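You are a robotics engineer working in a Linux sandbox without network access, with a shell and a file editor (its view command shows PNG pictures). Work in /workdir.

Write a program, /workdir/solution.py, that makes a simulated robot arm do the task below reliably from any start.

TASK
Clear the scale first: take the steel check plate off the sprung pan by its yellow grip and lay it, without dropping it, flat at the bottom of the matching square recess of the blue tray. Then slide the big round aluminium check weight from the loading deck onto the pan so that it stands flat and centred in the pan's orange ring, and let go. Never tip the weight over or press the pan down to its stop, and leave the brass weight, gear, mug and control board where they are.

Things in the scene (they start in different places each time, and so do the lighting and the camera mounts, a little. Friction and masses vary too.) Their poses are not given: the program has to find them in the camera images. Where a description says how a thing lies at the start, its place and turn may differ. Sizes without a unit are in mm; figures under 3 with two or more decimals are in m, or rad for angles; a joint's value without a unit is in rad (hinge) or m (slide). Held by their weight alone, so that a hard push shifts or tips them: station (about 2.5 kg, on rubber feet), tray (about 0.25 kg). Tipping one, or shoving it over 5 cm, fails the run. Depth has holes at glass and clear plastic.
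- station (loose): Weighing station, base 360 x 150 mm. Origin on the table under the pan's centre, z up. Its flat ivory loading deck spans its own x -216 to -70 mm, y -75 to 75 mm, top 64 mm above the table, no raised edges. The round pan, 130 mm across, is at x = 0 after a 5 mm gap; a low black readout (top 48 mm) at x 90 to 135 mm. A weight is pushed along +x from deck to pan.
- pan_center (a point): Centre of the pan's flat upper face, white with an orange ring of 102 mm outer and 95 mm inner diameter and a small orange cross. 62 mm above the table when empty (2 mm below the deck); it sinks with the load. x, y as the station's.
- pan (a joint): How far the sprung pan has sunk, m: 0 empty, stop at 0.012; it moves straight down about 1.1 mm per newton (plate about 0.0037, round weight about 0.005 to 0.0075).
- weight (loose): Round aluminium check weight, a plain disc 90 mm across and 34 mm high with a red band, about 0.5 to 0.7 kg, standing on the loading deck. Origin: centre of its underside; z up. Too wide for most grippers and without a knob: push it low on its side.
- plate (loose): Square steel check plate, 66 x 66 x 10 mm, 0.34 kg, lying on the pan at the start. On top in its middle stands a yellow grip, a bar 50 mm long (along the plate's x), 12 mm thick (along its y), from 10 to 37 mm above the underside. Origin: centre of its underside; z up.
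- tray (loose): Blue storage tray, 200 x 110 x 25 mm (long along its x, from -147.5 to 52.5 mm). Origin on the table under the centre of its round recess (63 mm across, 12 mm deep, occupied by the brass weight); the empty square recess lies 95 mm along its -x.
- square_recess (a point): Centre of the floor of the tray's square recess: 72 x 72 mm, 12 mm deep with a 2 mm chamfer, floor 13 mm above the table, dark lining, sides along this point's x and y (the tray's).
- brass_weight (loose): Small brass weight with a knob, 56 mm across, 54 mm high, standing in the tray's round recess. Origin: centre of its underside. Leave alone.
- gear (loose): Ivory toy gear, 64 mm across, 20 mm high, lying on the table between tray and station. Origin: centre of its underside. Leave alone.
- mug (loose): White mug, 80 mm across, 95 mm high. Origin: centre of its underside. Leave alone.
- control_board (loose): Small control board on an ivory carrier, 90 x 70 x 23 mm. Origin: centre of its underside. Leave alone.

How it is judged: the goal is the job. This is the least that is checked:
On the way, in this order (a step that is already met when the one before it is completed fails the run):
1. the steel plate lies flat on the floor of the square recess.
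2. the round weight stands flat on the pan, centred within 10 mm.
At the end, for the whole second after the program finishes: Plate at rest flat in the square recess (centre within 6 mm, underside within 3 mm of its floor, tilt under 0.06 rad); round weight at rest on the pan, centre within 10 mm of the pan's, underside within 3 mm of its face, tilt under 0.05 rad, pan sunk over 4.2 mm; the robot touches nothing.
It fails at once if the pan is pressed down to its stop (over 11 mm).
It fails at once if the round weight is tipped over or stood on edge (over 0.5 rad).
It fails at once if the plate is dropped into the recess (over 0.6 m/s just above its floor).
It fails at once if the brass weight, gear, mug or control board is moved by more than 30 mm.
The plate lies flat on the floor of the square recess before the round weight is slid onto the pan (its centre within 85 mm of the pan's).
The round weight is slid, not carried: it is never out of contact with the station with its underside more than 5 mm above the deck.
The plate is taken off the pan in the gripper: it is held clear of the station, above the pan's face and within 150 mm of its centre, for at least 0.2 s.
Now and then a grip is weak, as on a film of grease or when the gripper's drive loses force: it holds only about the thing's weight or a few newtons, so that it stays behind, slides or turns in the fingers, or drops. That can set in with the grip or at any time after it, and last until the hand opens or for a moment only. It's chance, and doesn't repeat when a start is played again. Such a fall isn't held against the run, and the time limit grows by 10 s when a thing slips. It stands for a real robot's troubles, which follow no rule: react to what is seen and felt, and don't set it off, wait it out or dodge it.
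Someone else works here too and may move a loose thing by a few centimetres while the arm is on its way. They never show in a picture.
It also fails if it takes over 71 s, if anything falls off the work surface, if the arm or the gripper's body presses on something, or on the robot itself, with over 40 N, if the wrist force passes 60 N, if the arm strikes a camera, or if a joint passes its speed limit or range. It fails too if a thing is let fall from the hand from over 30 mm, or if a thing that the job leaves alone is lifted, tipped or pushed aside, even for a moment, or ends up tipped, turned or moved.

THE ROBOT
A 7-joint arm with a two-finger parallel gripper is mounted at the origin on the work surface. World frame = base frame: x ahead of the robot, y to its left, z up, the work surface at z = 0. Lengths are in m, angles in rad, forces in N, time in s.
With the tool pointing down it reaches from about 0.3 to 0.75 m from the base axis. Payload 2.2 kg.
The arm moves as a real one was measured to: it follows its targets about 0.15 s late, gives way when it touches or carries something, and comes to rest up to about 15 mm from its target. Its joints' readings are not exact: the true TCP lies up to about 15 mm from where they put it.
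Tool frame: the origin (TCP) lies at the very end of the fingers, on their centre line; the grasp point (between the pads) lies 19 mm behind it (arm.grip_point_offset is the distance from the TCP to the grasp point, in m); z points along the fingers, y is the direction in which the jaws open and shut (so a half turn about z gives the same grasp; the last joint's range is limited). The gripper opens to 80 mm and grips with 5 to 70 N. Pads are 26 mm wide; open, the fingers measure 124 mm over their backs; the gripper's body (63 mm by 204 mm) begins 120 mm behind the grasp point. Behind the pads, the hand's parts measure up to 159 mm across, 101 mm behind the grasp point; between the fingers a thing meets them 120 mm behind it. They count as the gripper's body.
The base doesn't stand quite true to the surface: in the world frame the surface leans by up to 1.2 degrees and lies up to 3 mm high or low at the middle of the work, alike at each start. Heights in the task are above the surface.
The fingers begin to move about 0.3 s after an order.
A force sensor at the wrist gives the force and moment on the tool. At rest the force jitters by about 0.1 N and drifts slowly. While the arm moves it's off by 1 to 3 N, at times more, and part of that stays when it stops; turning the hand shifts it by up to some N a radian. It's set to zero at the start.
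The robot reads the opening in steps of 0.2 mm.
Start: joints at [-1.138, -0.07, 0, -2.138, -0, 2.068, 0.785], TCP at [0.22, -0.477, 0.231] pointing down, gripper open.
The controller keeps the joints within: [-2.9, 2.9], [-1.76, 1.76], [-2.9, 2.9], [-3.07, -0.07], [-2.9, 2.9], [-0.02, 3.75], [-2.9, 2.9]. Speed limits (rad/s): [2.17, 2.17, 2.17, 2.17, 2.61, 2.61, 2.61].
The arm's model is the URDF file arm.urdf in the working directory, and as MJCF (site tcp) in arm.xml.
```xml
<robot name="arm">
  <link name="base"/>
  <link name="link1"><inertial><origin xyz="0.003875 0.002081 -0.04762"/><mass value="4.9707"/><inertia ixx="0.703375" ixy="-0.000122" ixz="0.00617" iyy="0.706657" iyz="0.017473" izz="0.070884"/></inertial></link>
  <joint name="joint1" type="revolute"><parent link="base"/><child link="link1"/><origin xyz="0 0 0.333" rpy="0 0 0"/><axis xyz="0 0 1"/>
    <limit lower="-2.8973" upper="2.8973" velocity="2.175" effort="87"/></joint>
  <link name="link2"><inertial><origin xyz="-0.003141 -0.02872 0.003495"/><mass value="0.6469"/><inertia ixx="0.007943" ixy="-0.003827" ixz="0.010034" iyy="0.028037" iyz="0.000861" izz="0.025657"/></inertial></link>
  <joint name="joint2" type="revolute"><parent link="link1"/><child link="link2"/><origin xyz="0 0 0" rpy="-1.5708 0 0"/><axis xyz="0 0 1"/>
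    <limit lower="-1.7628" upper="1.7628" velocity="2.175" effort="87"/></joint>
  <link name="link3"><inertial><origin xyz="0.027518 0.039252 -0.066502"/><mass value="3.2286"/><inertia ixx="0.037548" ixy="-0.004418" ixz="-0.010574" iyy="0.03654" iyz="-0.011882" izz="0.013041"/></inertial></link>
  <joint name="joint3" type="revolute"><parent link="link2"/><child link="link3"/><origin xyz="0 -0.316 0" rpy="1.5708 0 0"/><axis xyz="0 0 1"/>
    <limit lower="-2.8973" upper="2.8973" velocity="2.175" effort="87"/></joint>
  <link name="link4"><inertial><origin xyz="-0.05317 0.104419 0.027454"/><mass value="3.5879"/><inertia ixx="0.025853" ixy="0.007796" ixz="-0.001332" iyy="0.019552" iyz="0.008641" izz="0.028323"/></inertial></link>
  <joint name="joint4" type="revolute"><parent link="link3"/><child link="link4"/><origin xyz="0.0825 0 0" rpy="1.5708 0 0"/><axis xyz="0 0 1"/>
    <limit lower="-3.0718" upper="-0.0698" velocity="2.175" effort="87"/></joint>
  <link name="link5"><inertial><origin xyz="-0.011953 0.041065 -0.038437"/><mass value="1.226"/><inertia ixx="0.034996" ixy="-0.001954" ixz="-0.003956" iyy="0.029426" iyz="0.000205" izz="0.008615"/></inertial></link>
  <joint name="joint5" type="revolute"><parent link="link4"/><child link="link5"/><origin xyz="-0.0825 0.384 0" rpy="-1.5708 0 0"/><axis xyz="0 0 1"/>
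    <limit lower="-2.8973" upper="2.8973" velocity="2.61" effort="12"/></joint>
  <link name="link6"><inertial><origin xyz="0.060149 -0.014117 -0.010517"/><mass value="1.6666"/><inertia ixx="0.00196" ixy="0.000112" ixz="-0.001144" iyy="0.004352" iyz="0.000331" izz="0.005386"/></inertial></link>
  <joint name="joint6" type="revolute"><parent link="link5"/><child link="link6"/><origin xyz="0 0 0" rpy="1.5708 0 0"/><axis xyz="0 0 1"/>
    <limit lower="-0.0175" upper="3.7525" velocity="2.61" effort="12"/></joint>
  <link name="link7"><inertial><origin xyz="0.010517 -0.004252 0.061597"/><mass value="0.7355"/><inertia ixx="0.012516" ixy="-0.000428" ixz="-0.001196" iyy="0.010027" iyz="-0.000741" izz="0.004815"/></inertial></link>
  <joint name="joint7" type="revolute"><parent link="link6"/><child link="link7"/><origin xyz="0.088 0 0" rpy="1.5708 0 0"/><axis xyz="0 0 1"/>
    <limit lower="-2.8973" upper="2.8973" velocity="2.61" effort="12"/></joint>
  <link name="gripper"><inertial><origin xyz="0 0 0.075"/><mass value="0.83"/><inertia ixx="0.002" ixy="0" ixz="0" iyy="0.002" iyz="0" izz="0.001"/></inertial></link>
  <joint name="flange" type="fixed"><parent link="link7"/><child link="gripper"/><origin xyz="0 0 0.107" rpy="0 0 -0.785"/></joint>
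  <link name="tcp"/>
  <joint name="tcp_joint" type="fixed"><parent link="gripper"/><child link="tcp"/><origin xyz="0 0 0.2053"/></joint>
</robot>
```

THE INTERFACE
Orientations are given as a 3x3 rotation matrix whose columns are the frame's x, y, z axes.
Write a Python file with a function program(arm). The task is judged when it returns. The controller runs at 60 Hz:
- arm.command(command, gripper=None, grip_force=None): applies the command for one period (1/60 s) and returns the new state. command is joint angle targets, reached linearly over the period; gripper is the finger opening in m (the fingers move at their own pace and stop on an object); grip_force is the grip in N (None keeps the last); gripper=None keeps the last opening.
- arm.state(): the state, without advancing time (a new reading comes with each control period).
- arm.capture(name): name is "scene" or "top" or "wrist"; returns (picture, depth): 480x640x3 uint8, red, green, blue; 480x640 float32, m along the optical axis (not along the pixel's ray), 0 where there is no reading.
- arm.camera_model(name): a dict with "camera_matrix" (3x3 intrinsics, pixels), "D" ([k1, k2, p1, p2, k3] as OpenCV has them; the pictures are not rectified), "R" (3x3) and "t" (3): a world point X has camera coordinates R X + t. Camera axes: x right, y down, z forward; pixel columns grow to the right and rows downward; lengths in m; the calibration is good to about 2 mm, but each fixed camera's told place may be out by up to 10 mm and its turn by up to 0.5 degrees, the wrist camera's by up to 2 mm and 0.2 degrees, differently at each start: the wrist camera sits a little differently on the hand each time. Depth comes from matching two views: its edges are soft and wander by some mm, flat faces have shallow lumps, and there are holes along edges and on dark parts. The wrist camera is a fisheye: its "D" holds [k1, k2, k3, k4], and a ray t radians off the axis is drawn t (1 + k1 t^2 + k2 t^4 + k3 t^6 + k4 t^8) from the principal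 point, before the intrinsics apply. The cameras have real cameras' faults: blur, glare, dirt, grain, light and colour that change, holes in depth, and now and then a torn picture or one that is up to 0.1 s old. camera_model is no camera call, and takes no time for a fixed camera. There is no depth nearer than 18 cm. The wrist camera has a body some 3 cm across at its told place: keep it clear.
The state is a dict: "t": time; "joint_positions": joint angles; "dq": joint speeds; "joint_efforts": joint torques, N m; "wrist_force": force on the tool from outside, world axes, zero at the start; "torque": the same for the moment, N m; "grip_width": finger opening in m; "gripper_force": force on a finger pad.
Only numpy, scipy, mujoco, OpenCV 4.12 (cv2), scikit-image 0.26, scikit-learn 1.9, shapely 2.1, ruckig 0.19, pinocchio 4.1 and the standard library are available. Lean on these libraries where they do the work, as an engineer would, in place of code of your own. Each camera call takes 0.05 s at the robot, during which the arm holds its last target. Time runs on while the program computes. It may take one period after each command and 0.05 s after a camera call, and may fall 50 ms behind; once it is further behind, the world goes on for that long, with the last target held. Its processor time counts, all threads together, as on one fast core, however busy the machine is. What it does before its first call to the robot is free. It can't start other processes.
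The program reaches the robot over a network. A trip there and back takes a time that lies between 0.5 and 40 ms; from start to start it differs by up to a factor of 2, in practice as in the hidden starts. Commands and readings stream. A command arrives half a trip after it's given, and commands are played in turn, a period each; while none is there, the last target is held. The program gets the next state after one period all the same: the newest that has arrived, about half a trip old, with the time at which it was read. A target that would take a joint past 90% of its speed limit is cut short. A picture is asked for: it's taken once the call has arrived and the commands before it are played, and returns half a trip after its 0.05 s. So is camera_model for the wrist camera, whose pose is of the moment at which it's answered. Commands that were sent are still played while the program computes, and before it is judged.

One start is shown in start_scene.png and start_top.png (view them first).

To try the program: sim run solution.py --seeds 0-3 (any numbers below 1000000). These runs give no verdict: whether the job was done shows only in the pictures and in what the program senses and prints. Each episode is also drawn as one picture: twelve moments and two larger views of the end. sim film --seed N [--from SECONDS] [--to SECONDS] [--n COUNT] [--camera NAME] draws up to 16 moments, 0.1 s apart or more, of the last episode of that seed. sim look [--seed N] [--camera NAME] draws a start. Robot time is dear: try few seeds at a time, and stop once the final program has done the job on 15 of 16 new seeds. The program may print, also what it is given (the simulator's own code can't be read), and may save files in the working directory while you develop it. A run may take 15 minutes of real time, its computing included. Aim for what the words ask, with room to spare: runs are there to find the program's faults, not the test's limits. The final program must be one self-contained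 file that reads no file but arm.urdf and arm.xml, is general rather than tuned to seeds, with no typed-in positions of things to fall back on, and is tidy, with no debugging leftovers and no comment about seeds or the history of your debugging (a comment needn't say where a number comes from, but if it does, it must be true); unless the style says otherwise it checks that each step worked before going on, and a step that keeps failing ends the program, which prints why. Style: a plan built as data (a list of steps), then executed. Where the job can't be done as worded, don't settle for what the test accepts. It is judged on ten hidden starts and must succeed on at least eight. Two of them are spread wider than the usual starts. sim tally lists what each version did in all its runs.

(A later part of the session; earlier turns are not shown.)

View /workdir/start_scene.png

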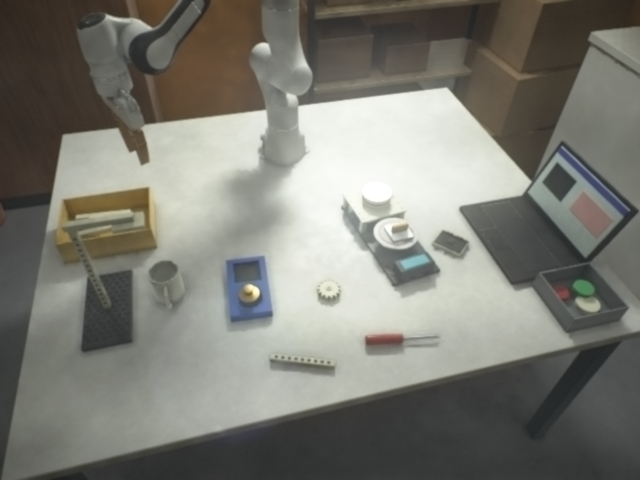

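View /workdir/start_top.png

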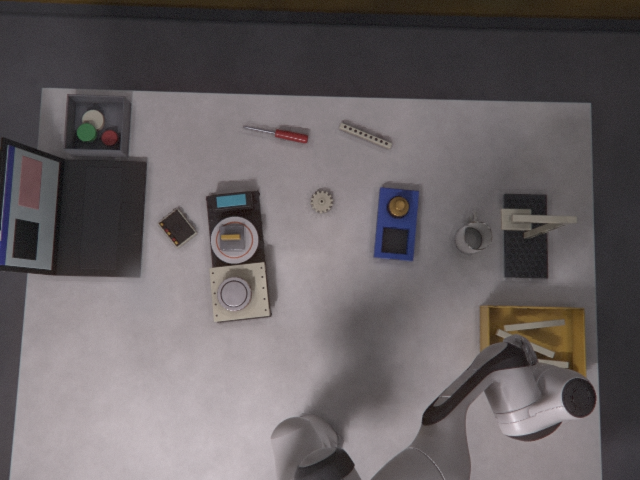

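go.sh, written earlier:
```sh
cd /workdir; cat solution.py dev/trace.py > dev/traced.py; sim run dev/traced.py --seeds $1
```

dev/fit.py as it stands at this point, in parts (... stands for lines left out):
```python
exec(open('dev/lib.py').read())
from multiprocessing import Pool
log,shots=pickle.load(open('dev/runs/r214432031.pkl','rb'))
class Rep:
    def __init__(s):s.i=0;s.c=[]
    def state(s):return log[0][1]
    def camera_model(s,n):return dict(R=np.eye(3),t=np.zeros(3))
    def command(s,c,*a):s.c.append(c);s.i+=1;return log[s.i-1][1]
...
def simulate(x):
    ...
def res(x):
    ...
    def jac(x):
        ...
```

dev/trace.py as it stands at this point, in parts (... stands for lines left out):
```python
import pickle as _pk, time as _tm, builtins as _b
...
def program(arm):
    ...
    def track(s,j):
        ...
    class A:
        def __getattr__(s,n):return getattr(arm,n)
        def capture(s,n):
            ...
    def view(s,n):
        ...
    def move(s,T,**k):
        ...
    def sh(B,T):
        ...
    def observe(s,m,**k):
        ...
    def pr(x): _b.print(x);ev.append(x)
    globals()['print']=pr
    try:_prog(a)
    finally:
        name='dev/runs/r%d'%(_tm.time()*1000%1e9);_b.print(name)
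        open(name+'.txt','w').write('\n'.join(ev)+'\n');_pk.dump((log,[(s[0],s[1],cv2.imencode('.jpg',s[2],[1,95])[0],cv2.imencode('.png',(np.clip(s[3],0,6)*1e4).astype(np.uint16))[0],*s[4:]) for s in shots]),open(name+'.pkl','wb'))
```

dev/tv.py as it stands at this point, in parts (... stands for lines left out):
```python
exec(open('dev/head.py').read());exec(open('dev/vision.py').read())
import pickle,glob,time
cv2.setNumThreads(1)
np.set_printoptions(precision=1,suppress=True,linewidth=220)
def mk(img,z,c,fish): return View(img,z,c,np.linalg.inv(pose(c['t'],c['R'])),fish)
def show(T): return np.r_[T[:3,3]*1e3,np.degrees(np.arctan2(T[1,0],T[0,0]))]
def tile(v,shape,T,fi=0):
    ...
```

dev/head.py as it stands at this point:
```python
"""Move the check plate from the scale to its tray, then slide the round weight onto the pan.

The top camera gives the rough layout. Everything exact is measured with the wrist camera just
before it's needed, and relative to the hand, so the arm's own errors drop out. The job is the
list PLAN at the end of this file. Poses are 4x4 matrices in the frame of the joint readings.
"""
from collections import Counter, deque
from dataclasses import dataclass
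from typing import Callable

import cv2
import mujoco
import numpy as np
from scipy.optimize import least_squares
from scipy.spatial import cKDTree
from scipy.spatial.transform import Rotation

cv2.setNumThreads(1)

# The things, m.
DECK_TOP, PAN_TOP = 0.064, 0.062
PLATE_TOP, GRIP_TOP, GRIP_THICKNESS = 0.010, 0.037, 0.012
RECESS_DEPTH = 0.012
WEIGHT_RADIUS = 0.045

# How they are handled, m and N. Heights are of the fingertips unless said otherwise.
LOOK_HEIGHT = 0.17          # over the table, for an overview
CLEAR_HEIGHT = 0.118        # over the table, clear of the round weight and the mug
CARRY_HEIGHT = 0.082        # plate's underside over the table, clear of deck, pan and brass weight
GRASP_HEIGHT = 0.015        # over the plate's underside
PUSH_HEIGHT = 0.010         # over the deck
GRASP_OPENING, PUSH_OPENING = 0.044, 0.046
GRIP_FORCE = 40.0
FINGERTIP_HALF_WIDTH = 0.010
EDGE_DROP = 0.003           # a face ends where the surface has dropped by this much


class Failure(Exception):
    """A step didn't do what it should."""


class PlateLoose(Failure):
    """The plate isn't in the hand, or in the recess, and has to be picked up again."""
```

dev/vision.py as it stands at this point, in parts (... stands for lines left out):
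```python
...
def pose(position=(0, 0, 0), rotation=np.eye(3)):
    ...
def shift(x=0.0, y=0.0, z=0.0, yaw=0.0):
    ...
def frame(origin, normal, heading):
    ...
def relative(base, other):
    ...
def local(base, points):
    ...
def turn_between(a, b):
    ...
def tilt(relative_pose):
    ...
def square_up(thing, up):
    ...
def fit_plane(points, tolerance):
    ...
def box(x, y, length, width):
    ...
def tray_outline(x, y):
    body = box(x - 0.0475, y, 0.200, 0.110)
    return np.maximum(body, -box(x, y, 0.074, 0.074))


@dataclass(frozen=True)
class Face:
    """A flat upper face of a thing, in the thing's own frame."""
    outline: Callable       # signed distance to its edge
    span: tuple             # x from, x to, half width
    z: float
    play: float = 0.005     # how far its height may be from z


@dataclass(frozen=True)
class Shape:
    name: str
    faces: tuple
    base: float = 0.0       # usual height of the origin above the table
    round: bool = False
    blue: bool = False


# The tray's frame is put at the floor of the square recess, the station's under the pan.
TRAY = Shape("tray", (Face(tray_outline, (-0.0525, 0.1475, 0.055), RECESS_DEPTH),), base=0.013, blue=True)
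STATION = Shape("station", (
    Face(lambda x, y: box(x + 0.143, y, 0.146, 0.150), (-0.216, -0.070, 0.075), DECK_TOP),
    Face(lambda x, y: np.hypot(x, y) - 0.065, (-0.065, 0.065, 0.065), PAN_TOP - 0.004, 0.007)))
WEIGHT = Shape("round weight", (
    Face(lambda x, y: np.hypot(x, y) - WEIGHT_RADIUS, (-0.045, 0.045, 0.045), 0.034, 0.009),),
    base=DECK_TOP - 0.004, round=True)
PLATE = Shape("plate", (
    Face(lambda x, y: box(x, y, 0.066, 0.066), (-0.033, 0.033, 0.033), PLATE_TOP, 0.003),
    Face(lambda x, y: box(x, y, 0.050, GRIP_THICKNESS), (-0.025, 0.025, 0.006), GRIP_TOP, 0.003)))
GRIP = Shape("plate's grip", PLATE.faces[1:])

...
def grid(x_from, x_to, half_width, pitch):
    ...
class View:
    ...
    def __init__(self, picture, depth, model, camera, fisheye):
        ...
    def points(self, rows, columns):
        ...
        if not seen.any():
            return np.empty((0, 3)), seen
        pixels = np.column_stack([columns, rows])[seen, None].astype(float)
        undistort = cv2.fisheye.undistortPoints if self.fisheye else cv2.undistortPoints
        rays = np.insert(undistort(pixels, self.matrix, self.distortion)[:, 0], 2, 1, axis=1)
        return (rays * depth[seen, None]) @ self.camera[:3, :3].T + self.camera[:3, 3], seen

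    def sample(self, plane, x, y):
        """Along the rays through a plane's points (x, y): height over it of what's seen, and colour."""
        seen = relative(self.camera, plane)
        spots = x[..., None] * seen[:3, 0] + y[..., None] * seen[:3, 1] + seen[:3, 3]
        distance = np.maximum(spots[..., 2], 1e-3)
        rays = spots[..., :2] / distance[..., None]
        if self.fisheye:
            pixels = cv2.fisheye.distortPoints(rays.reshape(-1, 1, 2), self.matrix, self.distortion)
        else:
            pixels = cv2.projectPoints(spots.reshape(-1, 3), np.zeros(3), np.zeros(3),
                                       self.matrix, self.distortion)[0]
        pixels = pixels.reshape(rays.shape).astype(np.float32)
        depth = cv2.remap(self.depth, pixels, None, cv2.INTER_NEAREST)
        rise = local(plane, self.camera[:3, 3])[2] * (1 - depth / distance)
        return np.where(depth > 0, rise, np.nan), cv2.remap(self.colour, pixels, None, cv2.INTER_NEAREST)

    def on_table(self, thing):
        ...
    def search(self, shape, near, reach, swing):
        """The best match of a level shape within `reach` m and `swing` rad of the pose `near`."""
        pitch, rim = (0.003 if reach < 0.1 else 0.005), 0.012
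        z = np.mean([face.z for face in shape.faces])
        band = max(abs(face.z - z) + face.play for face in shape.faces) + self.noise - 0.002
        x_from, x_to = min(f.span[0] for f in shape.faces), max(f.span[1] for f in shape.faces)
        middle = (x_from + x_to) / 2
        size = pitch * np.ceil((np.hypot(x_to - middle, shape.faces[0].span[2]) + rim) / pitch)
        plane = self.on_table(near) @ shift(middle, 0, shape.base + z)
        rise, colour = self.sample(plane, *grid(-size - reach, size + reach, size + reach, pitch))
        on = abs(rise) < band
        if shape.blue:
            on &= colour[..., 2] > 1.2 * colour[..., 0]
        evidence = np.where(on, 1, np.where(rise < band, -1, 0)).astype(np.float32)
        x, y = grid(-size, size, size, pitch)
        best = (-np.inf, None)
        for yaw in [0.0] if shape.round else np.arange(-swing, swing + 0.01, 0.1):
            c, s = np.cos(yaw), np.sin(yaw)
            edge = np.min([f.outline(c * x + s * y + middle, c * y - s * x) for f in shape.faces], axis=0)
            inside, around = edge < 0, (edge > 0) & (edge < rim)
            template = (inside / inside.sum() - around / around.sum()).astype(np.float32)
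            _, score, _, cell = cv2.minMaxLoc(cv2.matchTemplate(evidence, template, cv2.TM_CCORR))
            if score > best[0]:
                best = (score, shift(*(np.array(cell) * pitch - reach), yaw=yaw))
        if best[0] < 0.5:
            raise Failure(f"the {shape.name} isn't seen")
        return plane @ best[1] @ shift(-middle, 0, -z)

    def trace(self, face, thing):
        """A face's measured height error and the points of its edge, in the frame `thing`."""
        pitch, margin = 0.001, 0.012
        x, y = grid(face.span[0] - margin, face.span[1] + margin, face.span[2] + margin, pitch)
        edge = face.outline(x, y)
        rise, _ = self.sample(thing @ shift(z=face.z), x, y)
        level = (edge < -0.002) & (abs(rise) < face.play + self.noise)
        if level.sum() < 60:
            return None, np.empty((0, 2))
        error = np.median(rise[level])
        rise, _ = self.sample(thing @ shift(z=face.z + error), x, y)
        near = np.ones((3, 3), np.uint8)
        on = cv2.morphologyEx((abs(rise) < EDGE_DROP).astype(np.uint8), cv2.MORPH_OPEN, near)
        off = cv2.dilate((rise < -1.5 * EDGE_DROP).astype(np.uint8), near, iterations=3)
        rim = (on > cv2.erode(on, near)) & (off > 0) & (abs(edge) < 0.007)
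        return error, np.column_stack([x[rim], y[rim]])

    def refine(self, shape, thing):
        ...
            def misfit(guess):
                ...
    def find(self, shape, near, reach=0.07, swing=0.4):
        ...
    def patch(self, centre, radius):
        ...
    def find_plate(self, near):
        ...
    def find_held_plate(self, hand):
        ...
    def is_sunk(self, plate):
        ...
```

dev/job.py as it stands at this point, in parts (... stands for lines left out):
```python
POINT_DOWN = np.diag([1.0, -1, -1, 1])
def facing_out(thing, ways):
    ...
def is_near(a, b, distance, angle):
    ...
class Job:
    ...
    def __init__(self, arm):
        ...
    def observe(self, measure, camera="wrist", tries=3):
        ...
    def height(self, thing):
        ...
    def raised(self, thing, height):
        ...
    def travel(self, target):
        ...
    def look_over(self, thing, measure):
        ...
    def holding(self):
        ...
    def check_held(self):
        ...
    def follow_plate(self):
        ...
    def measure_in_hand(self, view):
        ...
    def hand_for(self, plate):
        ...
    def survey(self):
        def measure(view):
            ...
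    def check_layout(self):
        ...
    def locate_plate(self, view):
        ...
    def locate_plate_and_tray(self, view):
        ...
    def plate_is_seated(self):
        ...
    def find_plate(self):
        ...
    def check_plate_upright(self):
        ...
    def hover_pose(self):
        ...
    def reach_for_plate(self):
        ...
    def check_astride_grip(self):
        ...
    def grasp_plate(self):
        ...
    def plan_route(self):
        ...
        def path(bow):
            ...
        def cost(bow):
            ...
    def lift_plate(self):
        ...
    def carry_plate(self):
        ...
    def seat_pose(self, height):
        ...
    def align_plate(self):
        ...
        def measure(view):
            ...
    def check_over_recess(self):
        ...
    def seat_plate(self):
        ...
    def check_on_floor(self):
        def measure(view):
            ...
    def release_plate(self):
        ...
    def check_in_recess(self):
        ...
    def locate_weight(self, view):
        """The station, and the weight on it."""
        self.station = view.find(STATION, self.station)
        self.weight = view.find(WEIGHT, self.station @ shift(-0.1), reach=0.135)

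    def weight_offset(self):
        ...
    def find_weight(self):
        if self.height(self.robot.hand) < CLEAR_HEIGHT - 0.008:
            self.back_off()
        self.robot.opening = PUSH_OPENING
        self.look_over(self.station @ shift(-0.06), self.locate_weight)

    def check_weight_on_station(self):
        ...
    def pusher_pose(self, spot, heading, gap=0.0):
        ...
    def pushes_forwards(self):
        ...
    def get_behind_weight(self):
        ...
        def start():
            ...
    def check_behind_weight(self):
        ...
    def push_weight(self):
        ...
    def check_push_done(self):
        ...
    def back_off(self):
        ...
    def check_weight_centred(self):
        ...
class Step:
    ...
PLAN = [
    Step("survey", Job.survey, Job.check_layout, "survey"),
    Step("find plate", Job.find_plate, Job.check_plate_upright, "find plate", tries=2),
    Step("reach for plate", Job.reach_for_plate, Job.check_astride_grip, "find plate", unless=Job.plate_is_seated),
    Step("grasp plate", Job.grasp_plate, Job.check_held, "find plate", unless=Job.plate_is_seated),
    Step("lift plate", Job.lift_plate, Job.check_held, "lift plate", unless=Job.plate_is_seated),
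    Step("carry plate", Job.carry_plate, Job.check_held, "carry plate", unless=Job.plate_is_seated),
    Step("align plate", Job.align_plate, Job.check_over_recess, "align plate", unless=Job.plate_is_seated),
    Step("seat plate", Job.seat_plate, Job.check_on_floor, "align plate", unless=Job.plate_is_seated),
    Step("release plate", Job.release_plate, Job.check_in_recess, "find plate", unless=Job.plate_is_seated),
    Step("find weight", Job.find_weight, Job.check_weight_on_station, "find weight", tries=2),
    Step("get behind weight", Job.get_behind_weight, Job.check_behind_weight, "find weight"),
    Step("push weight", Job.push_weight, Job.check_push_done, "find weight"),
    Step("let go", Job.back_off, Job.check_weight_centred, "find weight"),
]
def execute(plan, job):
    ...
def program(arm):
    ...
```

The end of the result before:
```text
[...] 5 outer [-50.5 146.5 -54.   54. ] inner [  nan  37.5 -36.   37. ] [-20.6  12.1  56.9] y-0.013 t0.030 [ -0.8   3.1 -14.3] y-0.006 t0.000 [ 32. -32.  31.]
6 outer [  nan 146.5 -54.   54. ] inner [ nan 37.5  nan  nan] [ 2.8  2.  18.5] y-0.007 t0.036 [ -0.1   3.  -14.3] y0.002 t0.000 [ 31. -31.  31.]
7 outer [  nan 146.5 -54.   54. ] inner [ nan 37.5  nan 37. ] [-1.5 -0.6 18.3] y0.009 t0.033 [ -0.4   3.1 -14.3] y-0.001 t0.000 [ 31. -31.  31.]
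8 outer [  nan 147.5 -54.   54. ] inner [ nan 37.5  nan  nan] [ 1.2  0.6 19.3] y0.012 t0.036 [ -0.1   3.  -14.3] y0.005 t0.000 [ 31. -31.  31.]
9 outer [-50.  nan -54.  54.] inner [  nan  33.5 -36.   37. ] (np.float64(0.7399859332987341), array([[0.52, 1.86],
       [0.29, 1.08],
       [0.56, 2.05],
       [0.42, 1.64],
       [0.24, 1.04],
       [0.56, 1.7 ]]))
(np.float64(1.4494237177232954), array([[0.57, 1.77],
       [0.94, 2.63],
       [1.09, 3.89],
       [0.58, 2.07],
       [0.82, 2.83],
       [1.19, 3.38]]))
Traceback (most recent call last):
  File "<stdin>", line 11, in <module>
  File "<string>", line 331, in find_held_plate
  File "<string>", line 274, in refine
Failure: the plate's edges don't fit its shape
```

```bash
cd /workdir; rm dev/runs/*; sh dev/go.sh 0-1 | grep -v ' s  '; cat dev/runs/*.txt
```

```text
seed 0: ran (40.14 s, 0.26 s of it while the program computed)
  peaks (forces smoothed over 0.04 s; joint_speed as a share of its limit): {'wrist_N': 6.3, 'joint_speed': 0.55}
  printed:
    Giving up: 'get behind weight' failed 4 times, last because the round weight's edges aren't seen.
    dev/runs/r214753496
seed 1: ran (41.85 s, 0.29 s of it while the program computed)
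  peaks (forces smoothed over 0.04 s; joint_speed as a share of its limit): {'wrist_N': 5.69, 'joint_speed': 0.5}
  printed:
    Giving up: 'get behind weight' failed 4 times, last because the round weight's edges aren't seen.
    dev/runs/r214754738
seed 0 drawn, picture: /workdir/pics/film_14_0.png
seed 1 drawn, picture: /workdir/pics/film_14_1.png
2 run
  0.2 s  survey: done
  3.1 move [604. 107. 174.] err [ 0.  -1.2  0.2] dF 4.6 lim 15.0 
  3.3  look#1 x1 p/hand [  58.6   -9.8 -113.7] y-0.579 t0.031 p/tray [190.4 272.   43.1] y-0.564 t0.030 gw 43.9 gf 0.0
  3.3 s  find plate: done
  4.3 move [661. 108. 117.] err [0.1 0.  0.3] dF 2.2 lim 15.0 
  4.5  look#2 x1 p/hand [ -0.2   0.7 -57.6] y-0.004 t0.002 p/tray [190.6 272.5  42.1] y-0.571 t0.030 gw 43.9 gf 0.0
  6.0 move [661. 108.  74.] err [-0.3 -0.4 -0.1] dF 1.5 lim 3.5 
  6.2  look#3 x1 p/hand [  0.3  -0.3 -15. ] y-0.001 t0.001 p/tray [190.6 272.5  42.1] y-0.571 t0.030 gw 43.9 gf 0.0
  6.2 s  reach for plate: done
  7.1 s  grasp plate: done
  7.8 move [661. 109.  97.] err [0.2 0.7 1.1] dF 4.1 lim None 
  8.0  look#4 x1 p/hand [ -0.1   1.1 -15.1] y0.010 t0.000 p/tray [189.8 273.2  63.9] y-0.561 t0.029 gw 9.7 gf 40.0
  8.0 s  lift plate: done
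 10.0 move [ 516. -191.  104.] err [-0.9  1.2 -0. ] dF 4.0 lim None 
 10.0 s  carry plate: done
 10.2  look#5 x1 p/hand [  0.1   1.3 -15.1] y0.011 t0.000 p/tray [-5.9  7.  69.9] y-0.003 t0.023 gw 9.7 gf 40.0
 11.1 move [ 522. -200.   53.] err [ 0.3 -0.5  0.2] dF 2.0 lim 7.0 
 11.3  look#6 x1 p/hand [  0.4   1.1 -15.1] y0.010 t0.000 p/tray [ 0.9 -1.3 19. ] y-0.007 t0.001 gw 9.7 gf 40.0
 11.9 move [ 521. -198.   53.] err [-0.  -0.5  0.1] dF 0.9 lim 7.0 
 12.1  look#7 x1 p/hand [ -0.    1.1 -15. ] y0.012 t0.000 p/tray [-0.5  0.2 19. ] y0.003 t0.001 gw 9.7 gf 40.0
 12.1 s  align plate: done
 13.4 move [ 521. -199.   30.] err [ 0.6  0.1 -3.8] dF 12.0 lim 4.5 STOP
 13.6  look#8 x1 p/hand [ -0.1   1.1 -15.1] y0.012 t0.000 p/tray [ 1.6 -0.3 -0.1] y-0.007 t0.002 gw 9.7 gf 40.0
 13.6 s  seat plate: done
 15.3 move [ 523. -198.   64.] err [-0.4  0.7 -1. ] dF 1.6 lim None 
 16.3 move [ 522. -197.  123.] err [-0.6  1.1 -0.7] dF 1.7 lim None 
 17.3 move [ 466. -172.  175.] err [-0.8  0.6 -0.4] dF 2.6 lim 15.0 
 17.5  look#9 x1 p/hand [  61.9   -0.8 -156. ] y0.519 t0.001 p/tray [-1.7 -0.4  0. ] y-0.014 t0.000 gw 43.9 gf 0.0
 17.5 s  release plate: done
 19.1 move [545. 128. 165.] err [ 0.1 -0.9  0. ] dF 4.0 lim 15.0 
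 19.3  look#10 x1 w/hand [ 13.5  37.3 -99. ] y-0.486 t0.015 w/st [-123.8   13.8   64.5] hand/st z 164.0 gw 46.0 gf 0.0
 19.3 s  find weight: done
 20.4 move [492. 189. 117.] err [-0.3  0.7  0.1] dF 2.5 lim 15.0 
 20.6  look#11 x1 w/hand [ 61.4   6.4 -51.2] y0.118 t0.007 w/st [-124.1   14.    64.5] hand/st z 115.7 gw 46.0 gf 0.0
 21.8 move [493. 193.  75.] err [0.1 0.  0.1] dF 1.4 lim 5.0 
 22.5  look#14 x3 w/hand [62.5  0.1 -9.4] y0.114 t0.001 w/st [-123.    12.9   64.7] hand/st z 74.0 gw 46.0 gf 0.0
 22.5 s  get behind weight failed: the round weight's edges aren't seen
 23.4 move [492. 194. 118.] err [ 0.1  0.1 -0.2] dF 2.0 lim None 
 24.4 move [549. 130. 172.] err [ 0.4  0.1 -0.2] dF 3.4 lim 15.0 
 24.6  look#15 x1 w/hand [   8.1   34.6 -106.9] y-0.496 t0.008 w/st [-123.4   13.6   64.5] hand/st z 171.2 gw 46.0 gf 0.0
 24.6 s  find weight: done
 25.8 move [492. 188. 116.] err [-1.2 -0.5  0. ] dF 2.9 lim 15.0 
 26.0  look#16 x1 w/hand [ 62.4   5.8 -50.8] y0.119 t0.005 w/st [-124.2   14.1   64.5] hand/st z 115.6 gw 46.0 gf 0.0
 27.1 move [493. 193.  75.] err [-0.6 -0.4  0.1] dF 1.4 lim 5.0 
 27.9  look#19 x3 w/hand [63.3 -0.4 -9.2] y0.113 t0.004 w/st [-122.9   13.2   64.7] hand/st z 74.0 gw 46.0 gf 0.0
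 27.9 s  get behind weight failed: the round weight's edges aren't seen
 28.7 move [492. 195. 118.] err [ 0.5  0.6 -0.3] dF 1.8 lim None 
 29.8 move [549. 130. 172.] err [ 0.4  1.  -0.1] dF 3.7 lim 15.0 
 30.0  look#20 x1 w/hand [   8.1   36.5 -106.7] y-0.496 t0.004 w/st [-123.7   14.    64.5] hand/st z 171.1 gw 46.0 gf 0.0
 30.0 s  find weight: done
 31.2 move [492. 189. 116.] err [-1.  -0.4  0.1] dF 2.8 lim 15.0 
 31.4  look#21 x1 w/hand [ 62.2   5.9 -50.9] y0.124 t0.004 w/st [-124.    13.9   64.5] hand/st z 115.6 gw 46.0 gf 0.0
 32.5 move [493. 193.  75.] err [-0.4 -0.4  0.1] dF 1.2 lim 5.0 
 33.2  look#24 x3 w/hand [63.  -0.2 -9.4] y0.114 t0.002 w/st [-123.1   13.1   64.7] hand/st z 74.0 gw 46.0 gf 0.0
 33.2 s  get behind weight failed: the round weight's edges aren't seen
 34.1 move [492. 195. 118.] err [ 0.6  0.6 -0.2] dF 1.9 lim None 
 35.2 move [549. 130. 172.] err [ 0.5  1.5 -0.1] dF 3.1 lim 15.0 
 35.4  look#25 x1 w/hand [   7.9   37.6 -106.5] y-0.498 t0.003 w/st [-124.    13.9   64.5] hand/st z 171.1 gw 46.0 gf 0.0
 35.4 s  find weight: done
 36.5 move [492. 189. 116.] err [-0.7 -0.3  0.1] dF 3.0 lim 15.0 
 36.7  look#26 x1 w/hand [ 61.9   5.8 -50.9] y0.122 t0.004 w/st [-124.2   14.    64.5] hand/st z 115.6 gw 46.0 gf 0.0
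 37.9 move [493. 193.  75.] err [-0.2 -0.4  0. ] dF 1.5 lim 5.0 
 38.6  look#29 x3 w/hand [62.9 -0.2 -9.4] y0.115 t0.001 w/st [-123.    13.1   64.7] hand/st z 74.1 gw 46.0 gf 0.0
 38.6 s  get behind weight failed: the round weight's edges aren't seen
Giving up: 'get behind weight' failed 4 times, last because the round weight's edges aren't seen.
  0.2 s  survey: done
  2.2 move [ 562. -149.  165.] err [-0.1 -0.3  0.1] dF 5.2 lim 15.0 
  2.4  look#1 x1 p/hand [  73.5  -15.3 -100.1] y-0.060 t0.037 p/tray [  86.2 -472.4   56.8] y-0.282 t0.036 gw 43.9 gf 0.0
  2.4 s  find plate: done
  3.5 move [ 627. -181.  121.] err [-0.1 -0.1  0.1] dF 2.3 lim 15.0 
  3.7  look#2 x1 p/hand [ -0.6  -1.  -58.2] y0.006 t0.001 p/tray [  85.2 -473.1   55.5] y-0.276 t0.036 gw 43.9 gf 0.0
  5.2 move [ 626. -183.   78.] err [-0.1 -0.3 -0.1] dF 1.4 lim 3.5 
  5.4  look#3 x1 p/hand [  0.1  -0.3 -15.1] y0.000 t0.001 p/tray [  85.2 -473.1   55.5] y-0.276 t0.036 gw 43.9 gf 0.0
  5.4 s  reach for plate: done
  6.3 s  grasp plate: done
  7.0 move [ 626. -182.  101.] err [-0.2  0.4  1.2] dF 4.3 lim None 
  7.2  look#4 x1 p/hand [  0.6   3.2 -15.2] y0.005 t0.000 p/tray [  85.6 -469.8   77.1] y-0.271 t0.036 gw 9.7 gf 40.0
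  7.2 s  lift plate: done
  9.9 move [560. 291.  83.] err [0.2 0.7 0. ] dF 2.4 lim None 
  9.9 s  carry plate: done
 10.1  look#5 x1 p/hand [  0.6   2.6 -15.2] y0.003 t0.000 p/tray [-19.5  10.8  56.9] y-0.017 t0.031 gw 9.7 gf 40.0
 10.7 move [560. 291.  95.] err [ 0.   0.3 -0.4] dF 1.1 lim None 
 11.4 move [578. 280.  95.] err [-0.9 -1.   0.1] dF 1.8 lim None 
 12.3 move [579. 279.  46.] err [-0.8 -0.9  0. ] dF 1.8 lim 7.0 
 12.5  look#6 x1 p/hand [  0.3   3.  -15.1] y-0.005 t0.000 p/tray [ 0.3  1.5 19.3] y-0.013 t0.004 gw 9.7 gf 40.0
 13.1 move [578. 278.  45.] err [-0.6 -1.   0.4] dF 0.8 lim 7.0 
 13.3  look#7 x1 p/hand [  0.2   2.8 -15.1] y0.004 t0.000 p/tray [-0.3  0.8 18.6] y0.008 t0.004 gw 9.7 gf 40.0
 13.3 s  align plate: done
 14.4 move [578. 278.  22.] err [-0.1 -0.3 -3.8] dF 17.3 lim 4.5 STOP
 14.6  look#8 x1 p/hand [ -0.2   2.6 -15.2] y0.004 t0.001 p/tray [ 1.6  0.2 -0.1] y-0.003 t0.000 gw 9.7 gf 40.0
 14.6 s  seat plate: done
 16.3 move [579. 280.  56.] err [ 0.2  0.6 -0.8] dF 1.8 lim None 
 17.2 move [578. 280. 116.] err [ 0.3  0.8 -0.2] dF 1.9 lim None 
 18.2 move [522. 258. 168.] err [-0.3  0.9 -0.1] dF 2.4 lim 15.0 
 18.4  look#9 x1 p/hand [  60.8   -0.5 -156.5] y-0.482 t0.002 p/tray [-1.   0.6 -0.4] y0.002 t0.000 gw 43.9 gf 0.0
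 18.4 s  release plate: done
 20.2 move [ 500. -159.  178.] err [-0.1 -0.6 -0.1] dF 5.0 lim 15.0 
 20.4  look#10 x1 w/hand [  -1.9  -63.3 -106.7] y0.610 t0.021 w/st [-157.9   11.1   64.6] hand/st z 172.4 gw 46.0 gf 0.0
 20.4 s  find weight: done
 21.6 move [ 419. -232.  126.] err [ 0.7 -1.1 -0.3] dF 2.5 lim 15.0 
 21.8  look#11 x1 w/hand [ 56.3   2.8 -54.6] y0.074 t0.009 w/st [-158.4   11.5   64.5] hand/st z 118.6 gw 46.0 gf 0.0
 23.0 move [ 413. -231.   81.] err [ 0.5 -0.4 -0.1] dF 1.1 lim 5.0 
 23.7  look#14 x3 w/hand [62.1 -0.4 -9.7] y0.074 t0.003 w/st [-159.4    9.5   64.4] hand/st z 74.1 gw 46.0 gf 0.0
 23.7 s  get behind weight failed: the round weight's edges aren't seen
 24.6 move [ 414. -229.  125.] err [-0.7  0.8 -0.2] dF 1.6 lim None 
 25.7 move [ 516. -174.  175.] err [0.  1.  0.3] dF 2.2 lim 15.0 
 25.9  look#15 x1 w/hand [ -19.3  -50.5 -104.6] y0.632 t0.006 w/st [-157.6   11.6   64.5] hand/st z 168.9 gw 46.0 gf 0.0
 25.9 s  find weight: done
 27.1 move [ 419. -232.  125.] err [-0.1 -0.2 -0.3] dF 2.5 lim 15.0 
 27.3  look#16 x1 w/hand [ 57.6   3.7 -53.8] y0.074 t0.004 w/st [-158.4   11.3   64.5] hand/st z 118.1 gw 46.0 gf 0.0
 28.5 move [ 413. -231.   81.] err [ 1.  -0.8 -0. ] dF 1.3 lim 5.0 
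 29.2  look#19 x3 w/hand [61.7 -0.6 -9.7] y0.076 t0.005 w/st [-159.6    9.3   64.5] hand/st z 74.0 gw 46.0 gf 0.0
 29.2 s  get behind weight failed: the round weight's edges aren't seen
 30.1 move [ 414. -229.  125.] err [-0.6  0.7 -0.2] dF 1.9 lim None 
 31.3 move [ 515. -173.  175.] err [0.  0.7 0.3] dF 2.8 lim 15.0 
 31.5  look#20 x1 w/hand [ -19.1  -51.2 -104.5] y0.630 t0.005 w/st [-157.6   11.1   64.5] hand/st z 168.8 gw 46.0 gf 0.0
 31.5 s  find weight: done
 32.7 move [ 419. -232.  125.] err [ 0.1 -0.3 -0.3] dF 2.6 lim 15.0 
 32.9  look#21 x1 w/hand [ 57.3   3.6 -53.9] y0.074 t0.005 w/st [-158.5   11.3   64.5] hand/st z 118.1 gw 46.0 gf 0.0
 34.0 move [ 413. -231.   81.] err [ 1.  -0.9  0. ] dF 1.6 lim 5.0 
 34.8  look#24 x3 w/hand [61.6 -0.7 -9.7] y0.076 t0.006 w/st [-159.4    9.4   64.5] hand/st z 74.0 gw 46.0 gf 0.0
 34.8 s  get behind weight failed: the round weight's edges aren't seen
 35.6 move [ 414. -229.  125.] err [-0.4  0.5 -0.1] dF 1.7 lim None 
 36.8 move [ 515. -174.  175.] err [-0.   0.7  0.3] dF 3.2 lim 15.0 
 37.0  look#25 x1 w/hand [ -19.   -50.9 -104.5] y0.632 t0.005 w/st [-157.7   11.3   64.5] hand/st z 168.9 gw 46.0 gf 0.0
 37.0 s  find weight: done
 38.2 move [ 419. -232.  125.] err [ 0.1 -0.4 -0.3] dF 3.7 lim 15.0 
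 38.4  look#26 x1 w/hand [ 57.3   3.6 -53.8] y0.073 t0.005 w/st [-158.6   11.3   64.6] hand/st z 118.1 gw 46.0 gf 0.0
 39.6 move [ 413. -231.   81.] err [ 1.  -0.8  0. ] dF 1.7 lim 5.0 
 40.3  look#29 x3 w/hand [61.7 -0.7 -9.6] y0.075 t0.006 w/st [-159.4    9.5   64.5] hand/st z 74.0 gw 46.0 gf 0.0
 40.3 s  get behind weight failed: the round weight's edges aren't seen
Giving up: 'get behind weight' failed 4 times, last because the round weight's edges aren't seen.
```

```bash
cd /workdir; python3 - <<'E'
exec(open('dev/lib.py').read())
r=[]
for n in ('3496','4738'):
    log,shots=load(n);s=shots[13];z=s[3];c=cv2.applyColorMap((np.clip((z-.17)/.12,0,1)*255).astype(np.uint8),cv2.COLORMAP_TURBO);c[z==0]=0
    r.append(np.hstack([cv2.resize(x[:320,120:520],None,fx=2,fy=2,interpolation=cv2.INTER_NEAREST) for x in (s[2][...,::-1],c)]))
cv2.imwrite('dev/b.png',np.vstack(r))
E
```

View /workdir/dev/b.png

```text
Traceback (most recent call last):
  File "<stdin>", line 4, in <module>
  File "<string>", line 26, in load
AttributeError: 'bool' object has no attribute 'ndim'
```

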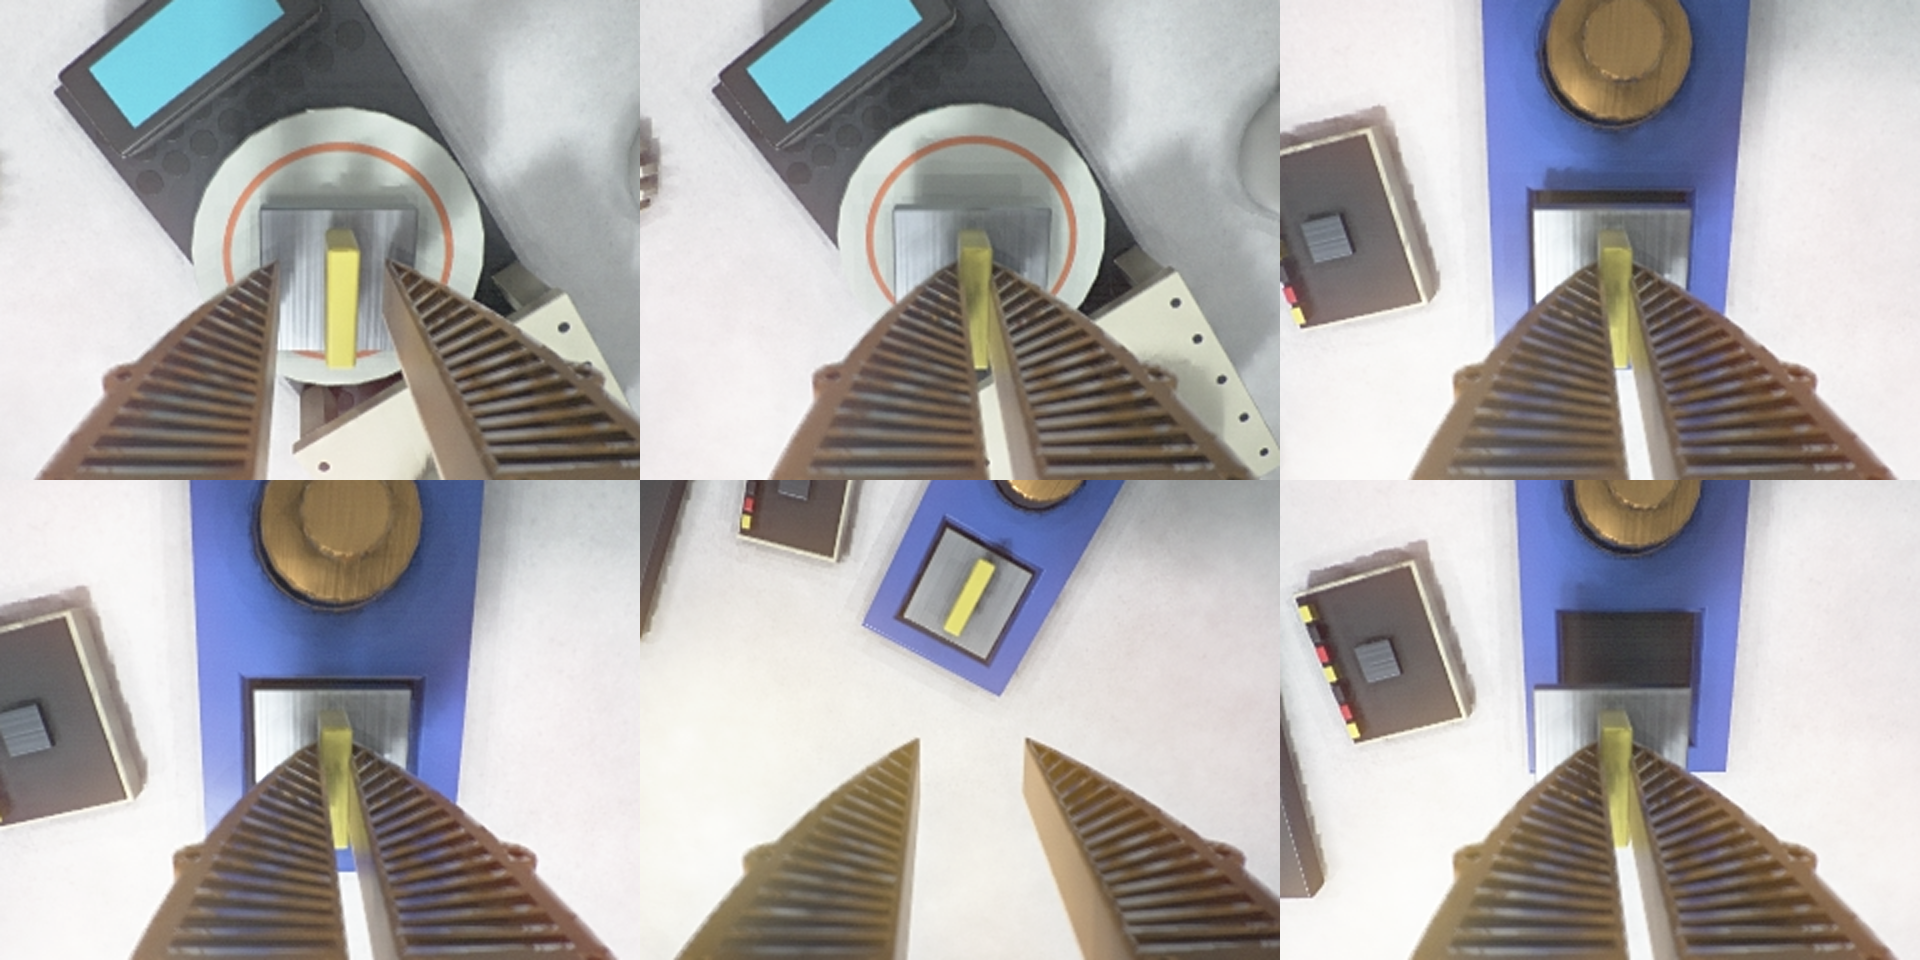

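```bash
cd /workdir; python3 - <<'E'
exec(open('dev/ed.py').read())
sub('dev/trace.py',("[1,95])[0]","[1,95])[1]"),("np.uint16))[0]","np.uint16))[1]"))
sub('dev/head.py',("EDGE_DROP = ","NEAREST_DEPTH = 0.183        # the wrist camera reads no depth nearer than this\nEDGE_DROP = "))
sub('dev/vision.py',
('''may be from z
''','''may be from z
    up_close: bool = False  # it's also looked for where it's too near for depth, as a hole
'''),
('0.034, 0.009),),\n    base=DECK_TOP - 0.004','0.034, 0.009, True),),\n    base=DECK_TOP - 0.005'),
('def sample(self, plane, x, y):','def sample(self, plane, x, y, up_close=False):'),
('''        return np.where(depth > 0, rise, np.nan), cv2''','''        unread = np.where(up_close & (distance < NEAREST_DEPTH), 0, np.nan)
        return np.where(depth > 0, rise, unread), cv2'''),
('''        rise, colour = self.sample(plane, *grid(-size - reach, size + reach, size + reach, pitch))
''','''        x, y = grid(-size - reach, size + reach, size + reach, pitch)
        rise, colour = self.sample(plane, x, y, shape.faces[0].up_close)
'''),
('shift(z=face.z), x, y)','shift(z=face.z), x, y, face.up_close)'),
('shift(z=face.z + error), x, y)','shift(z=face.z + error), x, y, face.up_close)'))
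sub('dev/job.py',('self.station @ shift(-0.06), self','self.station @ shift(-0.09), self'),
('''        self.weight = view.find(WEIGHT, self.station @ shift(-0.1), reach=0.135)
''','''        self.weight = view.find(WEIGHT, self.station @ shift(-0.1), reach=0.135)
'''))
E
rm dev/runs/*; sh dev/go.sh 0-1 | grep -v ' s  '; for f in dev/runs/*.txt; do sed -n '/release plate: done/,$p' $f; done
python3 - <<'E'
exec(open('dev/lib.py').read())
r=[]
for n in glob.glob('dev/runs/*.pkl'):
    log,shots=load(n[-9:-4]);s=shots[-3];z=s[3];c=cv2.applyColorMap((np.clip((z-.17)/.12,0,1)*255).astype(np.uint8),cv2.COLORMAP_TURBO);c[z==0]=0
    r.append(np.hstack([cv2.resize(x[:320,160:480],None,fx=2,fy=2,interpolation=cv2.INTER_NEAREST) for x in (s[2][...,::-1],c,shots[-1][2][...,::-1])]))
cv2.imwrite('dev/b.png',np.vstack(r))
E
```

View /workdir/dev/b.png

```text
seed 0: ran (31.3 s, 0.18 s of it while the program computed)
  peaks (forces smoothed over 0.04 s; joint_speed as a share of its limit): {'wrist_N': 5.89, 'joint_speed': 0.56}
  printed:
    The plate lies in the recess; the weight stands 1.2 mm from the pan's centre.
    dev/runs/r214824385
seed 1: ran (34.24 s, 0.18 s of it while the program computed)
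  peaks (forces smoothed over 0.04 s; joint_speed as a share of its limit): {'wrist_N': 5.99, 'joint_speed': 0.52}
  printed:
    The plate lies in the recess; the weight stands 0.7 mm from the pan's centre.
    dev/runs/r214827134
seed 0 drawn, picture: /workdir/pics/film_16_0.png
seed 1 drawn, picture: /workdir/pics/film_16_1.png
2 run
 16.5 s  release plate: done
 18.1 move [518. 136. 165.] err [ 0.1 -1.  -0. ] dF 3.6 lim 15.0 
 18.3  look#9 x1 w/hand [ 39.3  23.1 -98.3] y-0.512 t0.015 w/st [-124.2   13.6   64.5] hand/st z 163.5 gw 46.0 gf 0.0
 18.3 s  find weight: done
 19.4 move [491. 190. 117.] err [-0.1  0.7  0.2] dF 2.6 lim 15.0 
 19.6  look#10 x1 w/hand [ 62.2   5.6 -51.9] y0.114 t0.007 w/st [-124.1   13.8   64.5] hand/st z 116.3 gw 46.0 gf 0.0
 20.8 move [493. 193.  75.] err [0.4 0.3 0. ] dF 1.3 lim 5.0 
 21.0  look#11 x1 w/hand [ 61.3   0.3 -15.7] y0.117 t0.003 w/st [-123.9   13.3   58.5] hand/st z 74.1 gw 46.0 gf 0.0
 21.0 s  get behind weight: done
 22.9 move [556. 169.  76.] err [-1.7  0.  -0.5] dF 6.0 lim 14.0 
 23.1  look#12 x1 w/hand [ 47.9   0.7 -17. ] y0.103 t0.007 w/st [-72.6  12.2  58.6] hand/st z 75.9 gw 46.0 gf 2.0
 25.8 move [606. 149.  75.] err [ 0.4 -0.9  0.1] dF 4.4 lim 14.0 
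 26.0  look#13 x1 w/hand [ 50.2   1.4 -16.5] y0.177 t0.006 w/st [-15.8   6.7  58.6] hand/st z 75.2 gw 46.0 gf 0.9
 26.9 move [620. 139.  75.] err [ 0.4 -0.2 -0.1] dF 0.9 lim 14.0 
 27.1  look#14 x1 w/hand [ 49.3   1.6 -16. ] y0.159 t0.001 w/st [-0.3  1.2 58.6] hand/st z 74.5 gw 46.0 gf 0.8
 27.1 s  push weight: done
 27.8 move [609. 144.  74.] err [-0.  -0.  -0.1] dF 2.1 lim None 
 28.6 move [609. 145. 118.] err [ 0.7  0.4 -0.1] dF 1.9 lim None 
 29.6 move [606. 111. 170.] err [ 0.2  1.1 -0.3] dF 3.6 lim 15.0 
 29.8  look#15 x1 w/hand [  58.5   -1.  -114.5] y-0.446 t0.004 w/st [-1.   0.6 55.5] hand/st z 169.9 gw 46.0 gf 0.0
 29.8 s  let go: done
The plate lies in the recess; the weight stands 1.2 mm from the pan's centre.
 18.4 s  release plate: done
 20.1 move [ 471. -165.  177.] err [ 0.  -0.6 -0.1] dF 5.0 lim 15.0 
 20.3  look#10 x1 w/hand [  23.8  -47.6 -106.5] y0.638 t0.021 w/st [-157.9   11.3   64.5] hand/st z 171.8 gw 46.0 gf 0.0
 20.3 s  find weight: done
 21.5 move [ 418. -231.  126.] err [ 0.8 -1.1 -0.1] dF 2.3 lim 15.0 
 21.7  look#11 x1 w/hand [ 56.7   1.9 -54.5] y0.077 t0.008 w/st [-158.4   11.4   64.5] hand/st z 118.6 gw 46.0 gf 0.0
 22.9 move [ 413. -231.   81.] err [ 0.5 -0.6 -0.2] dF 1.2 lim 5.0 
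 23.1  look#12 x1 w/hand [ 62.7   0.9 -15.8] y0.068 t0.001 w/st [-158.5   10.8   58.5] hand/st z 74.2 gw 46.0 gf 0.0
 23.1 s  get behind weight: done
 25.1 move [ 480. -214.   80.] err [-1.9 -0.4  0.1] dF 6.2 lim 14.0 
 25.3  look#13 x1 w/hand [ 48.2   2.7 -15.3] y0.074 t0.006 w/st [-106.8   12.    58.5] hand/st z 74.0 gw 46.0 gf 2.3
 26.8 move [ 532. -202.   80.] err [ 0.2  0.6 -0.6] dF 1.8 lim 14.0 
 27.0  look#14 x1 w/hand [ 48.4   3.  -16.3] y0.109 t0.003 w/st [-52.5   7.6  58.5] hand/st z 74.9 gw 46.0 gf 2.1
 29.2 move [ 574. -194.   79.] err [0.6 0.7 0.6] dF 4.8 lim 14.0 
 29.4  look#15 x1 w/hand [ 50.7   3.5 -15.2] y0.158 t0.003 w/st [-6.8  2.1 58.5] hand/st z 73.7 gw 46.0 gf 0.9
 29.9 move [ 582. -195.   79.] err [1.1 0.1 0.3] dF 1.2 lim 14.0 
 30.1  look#16 x1 w/hand [ 50.5   3.6 -15.3] y0.133 t0.001 w/st [ 1.1  0.3 58.5] hand/st z 73.8 gw 46.0 gf 0.7
 30.1 s  push weight: done
 30.8 move [ 572. -197.   79.] err [ 0.3 -0.1 -0.2] dF 2.7 lim None 
 31.6 move [ 572. -196.  123.] err [ 0.4 -0.  -0.1] dF 1.9 lim None 
 32.6 move [ 574. -163.  173.] err [-0.1  0.1 -0. ] dF 1.8 lim 15.0 
 32.8  look#17 x1 w/hand [  63.3   -1.1 -113.4] y0.579 t0.001 w/st [-0.4  0.6 55.4] hand/st z 168.8 gw 46.0 gf 0.0
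 32.8 s  let go: done
The plate lies in the recess; the weight stands 0.7 mm from the pan's centre.
```

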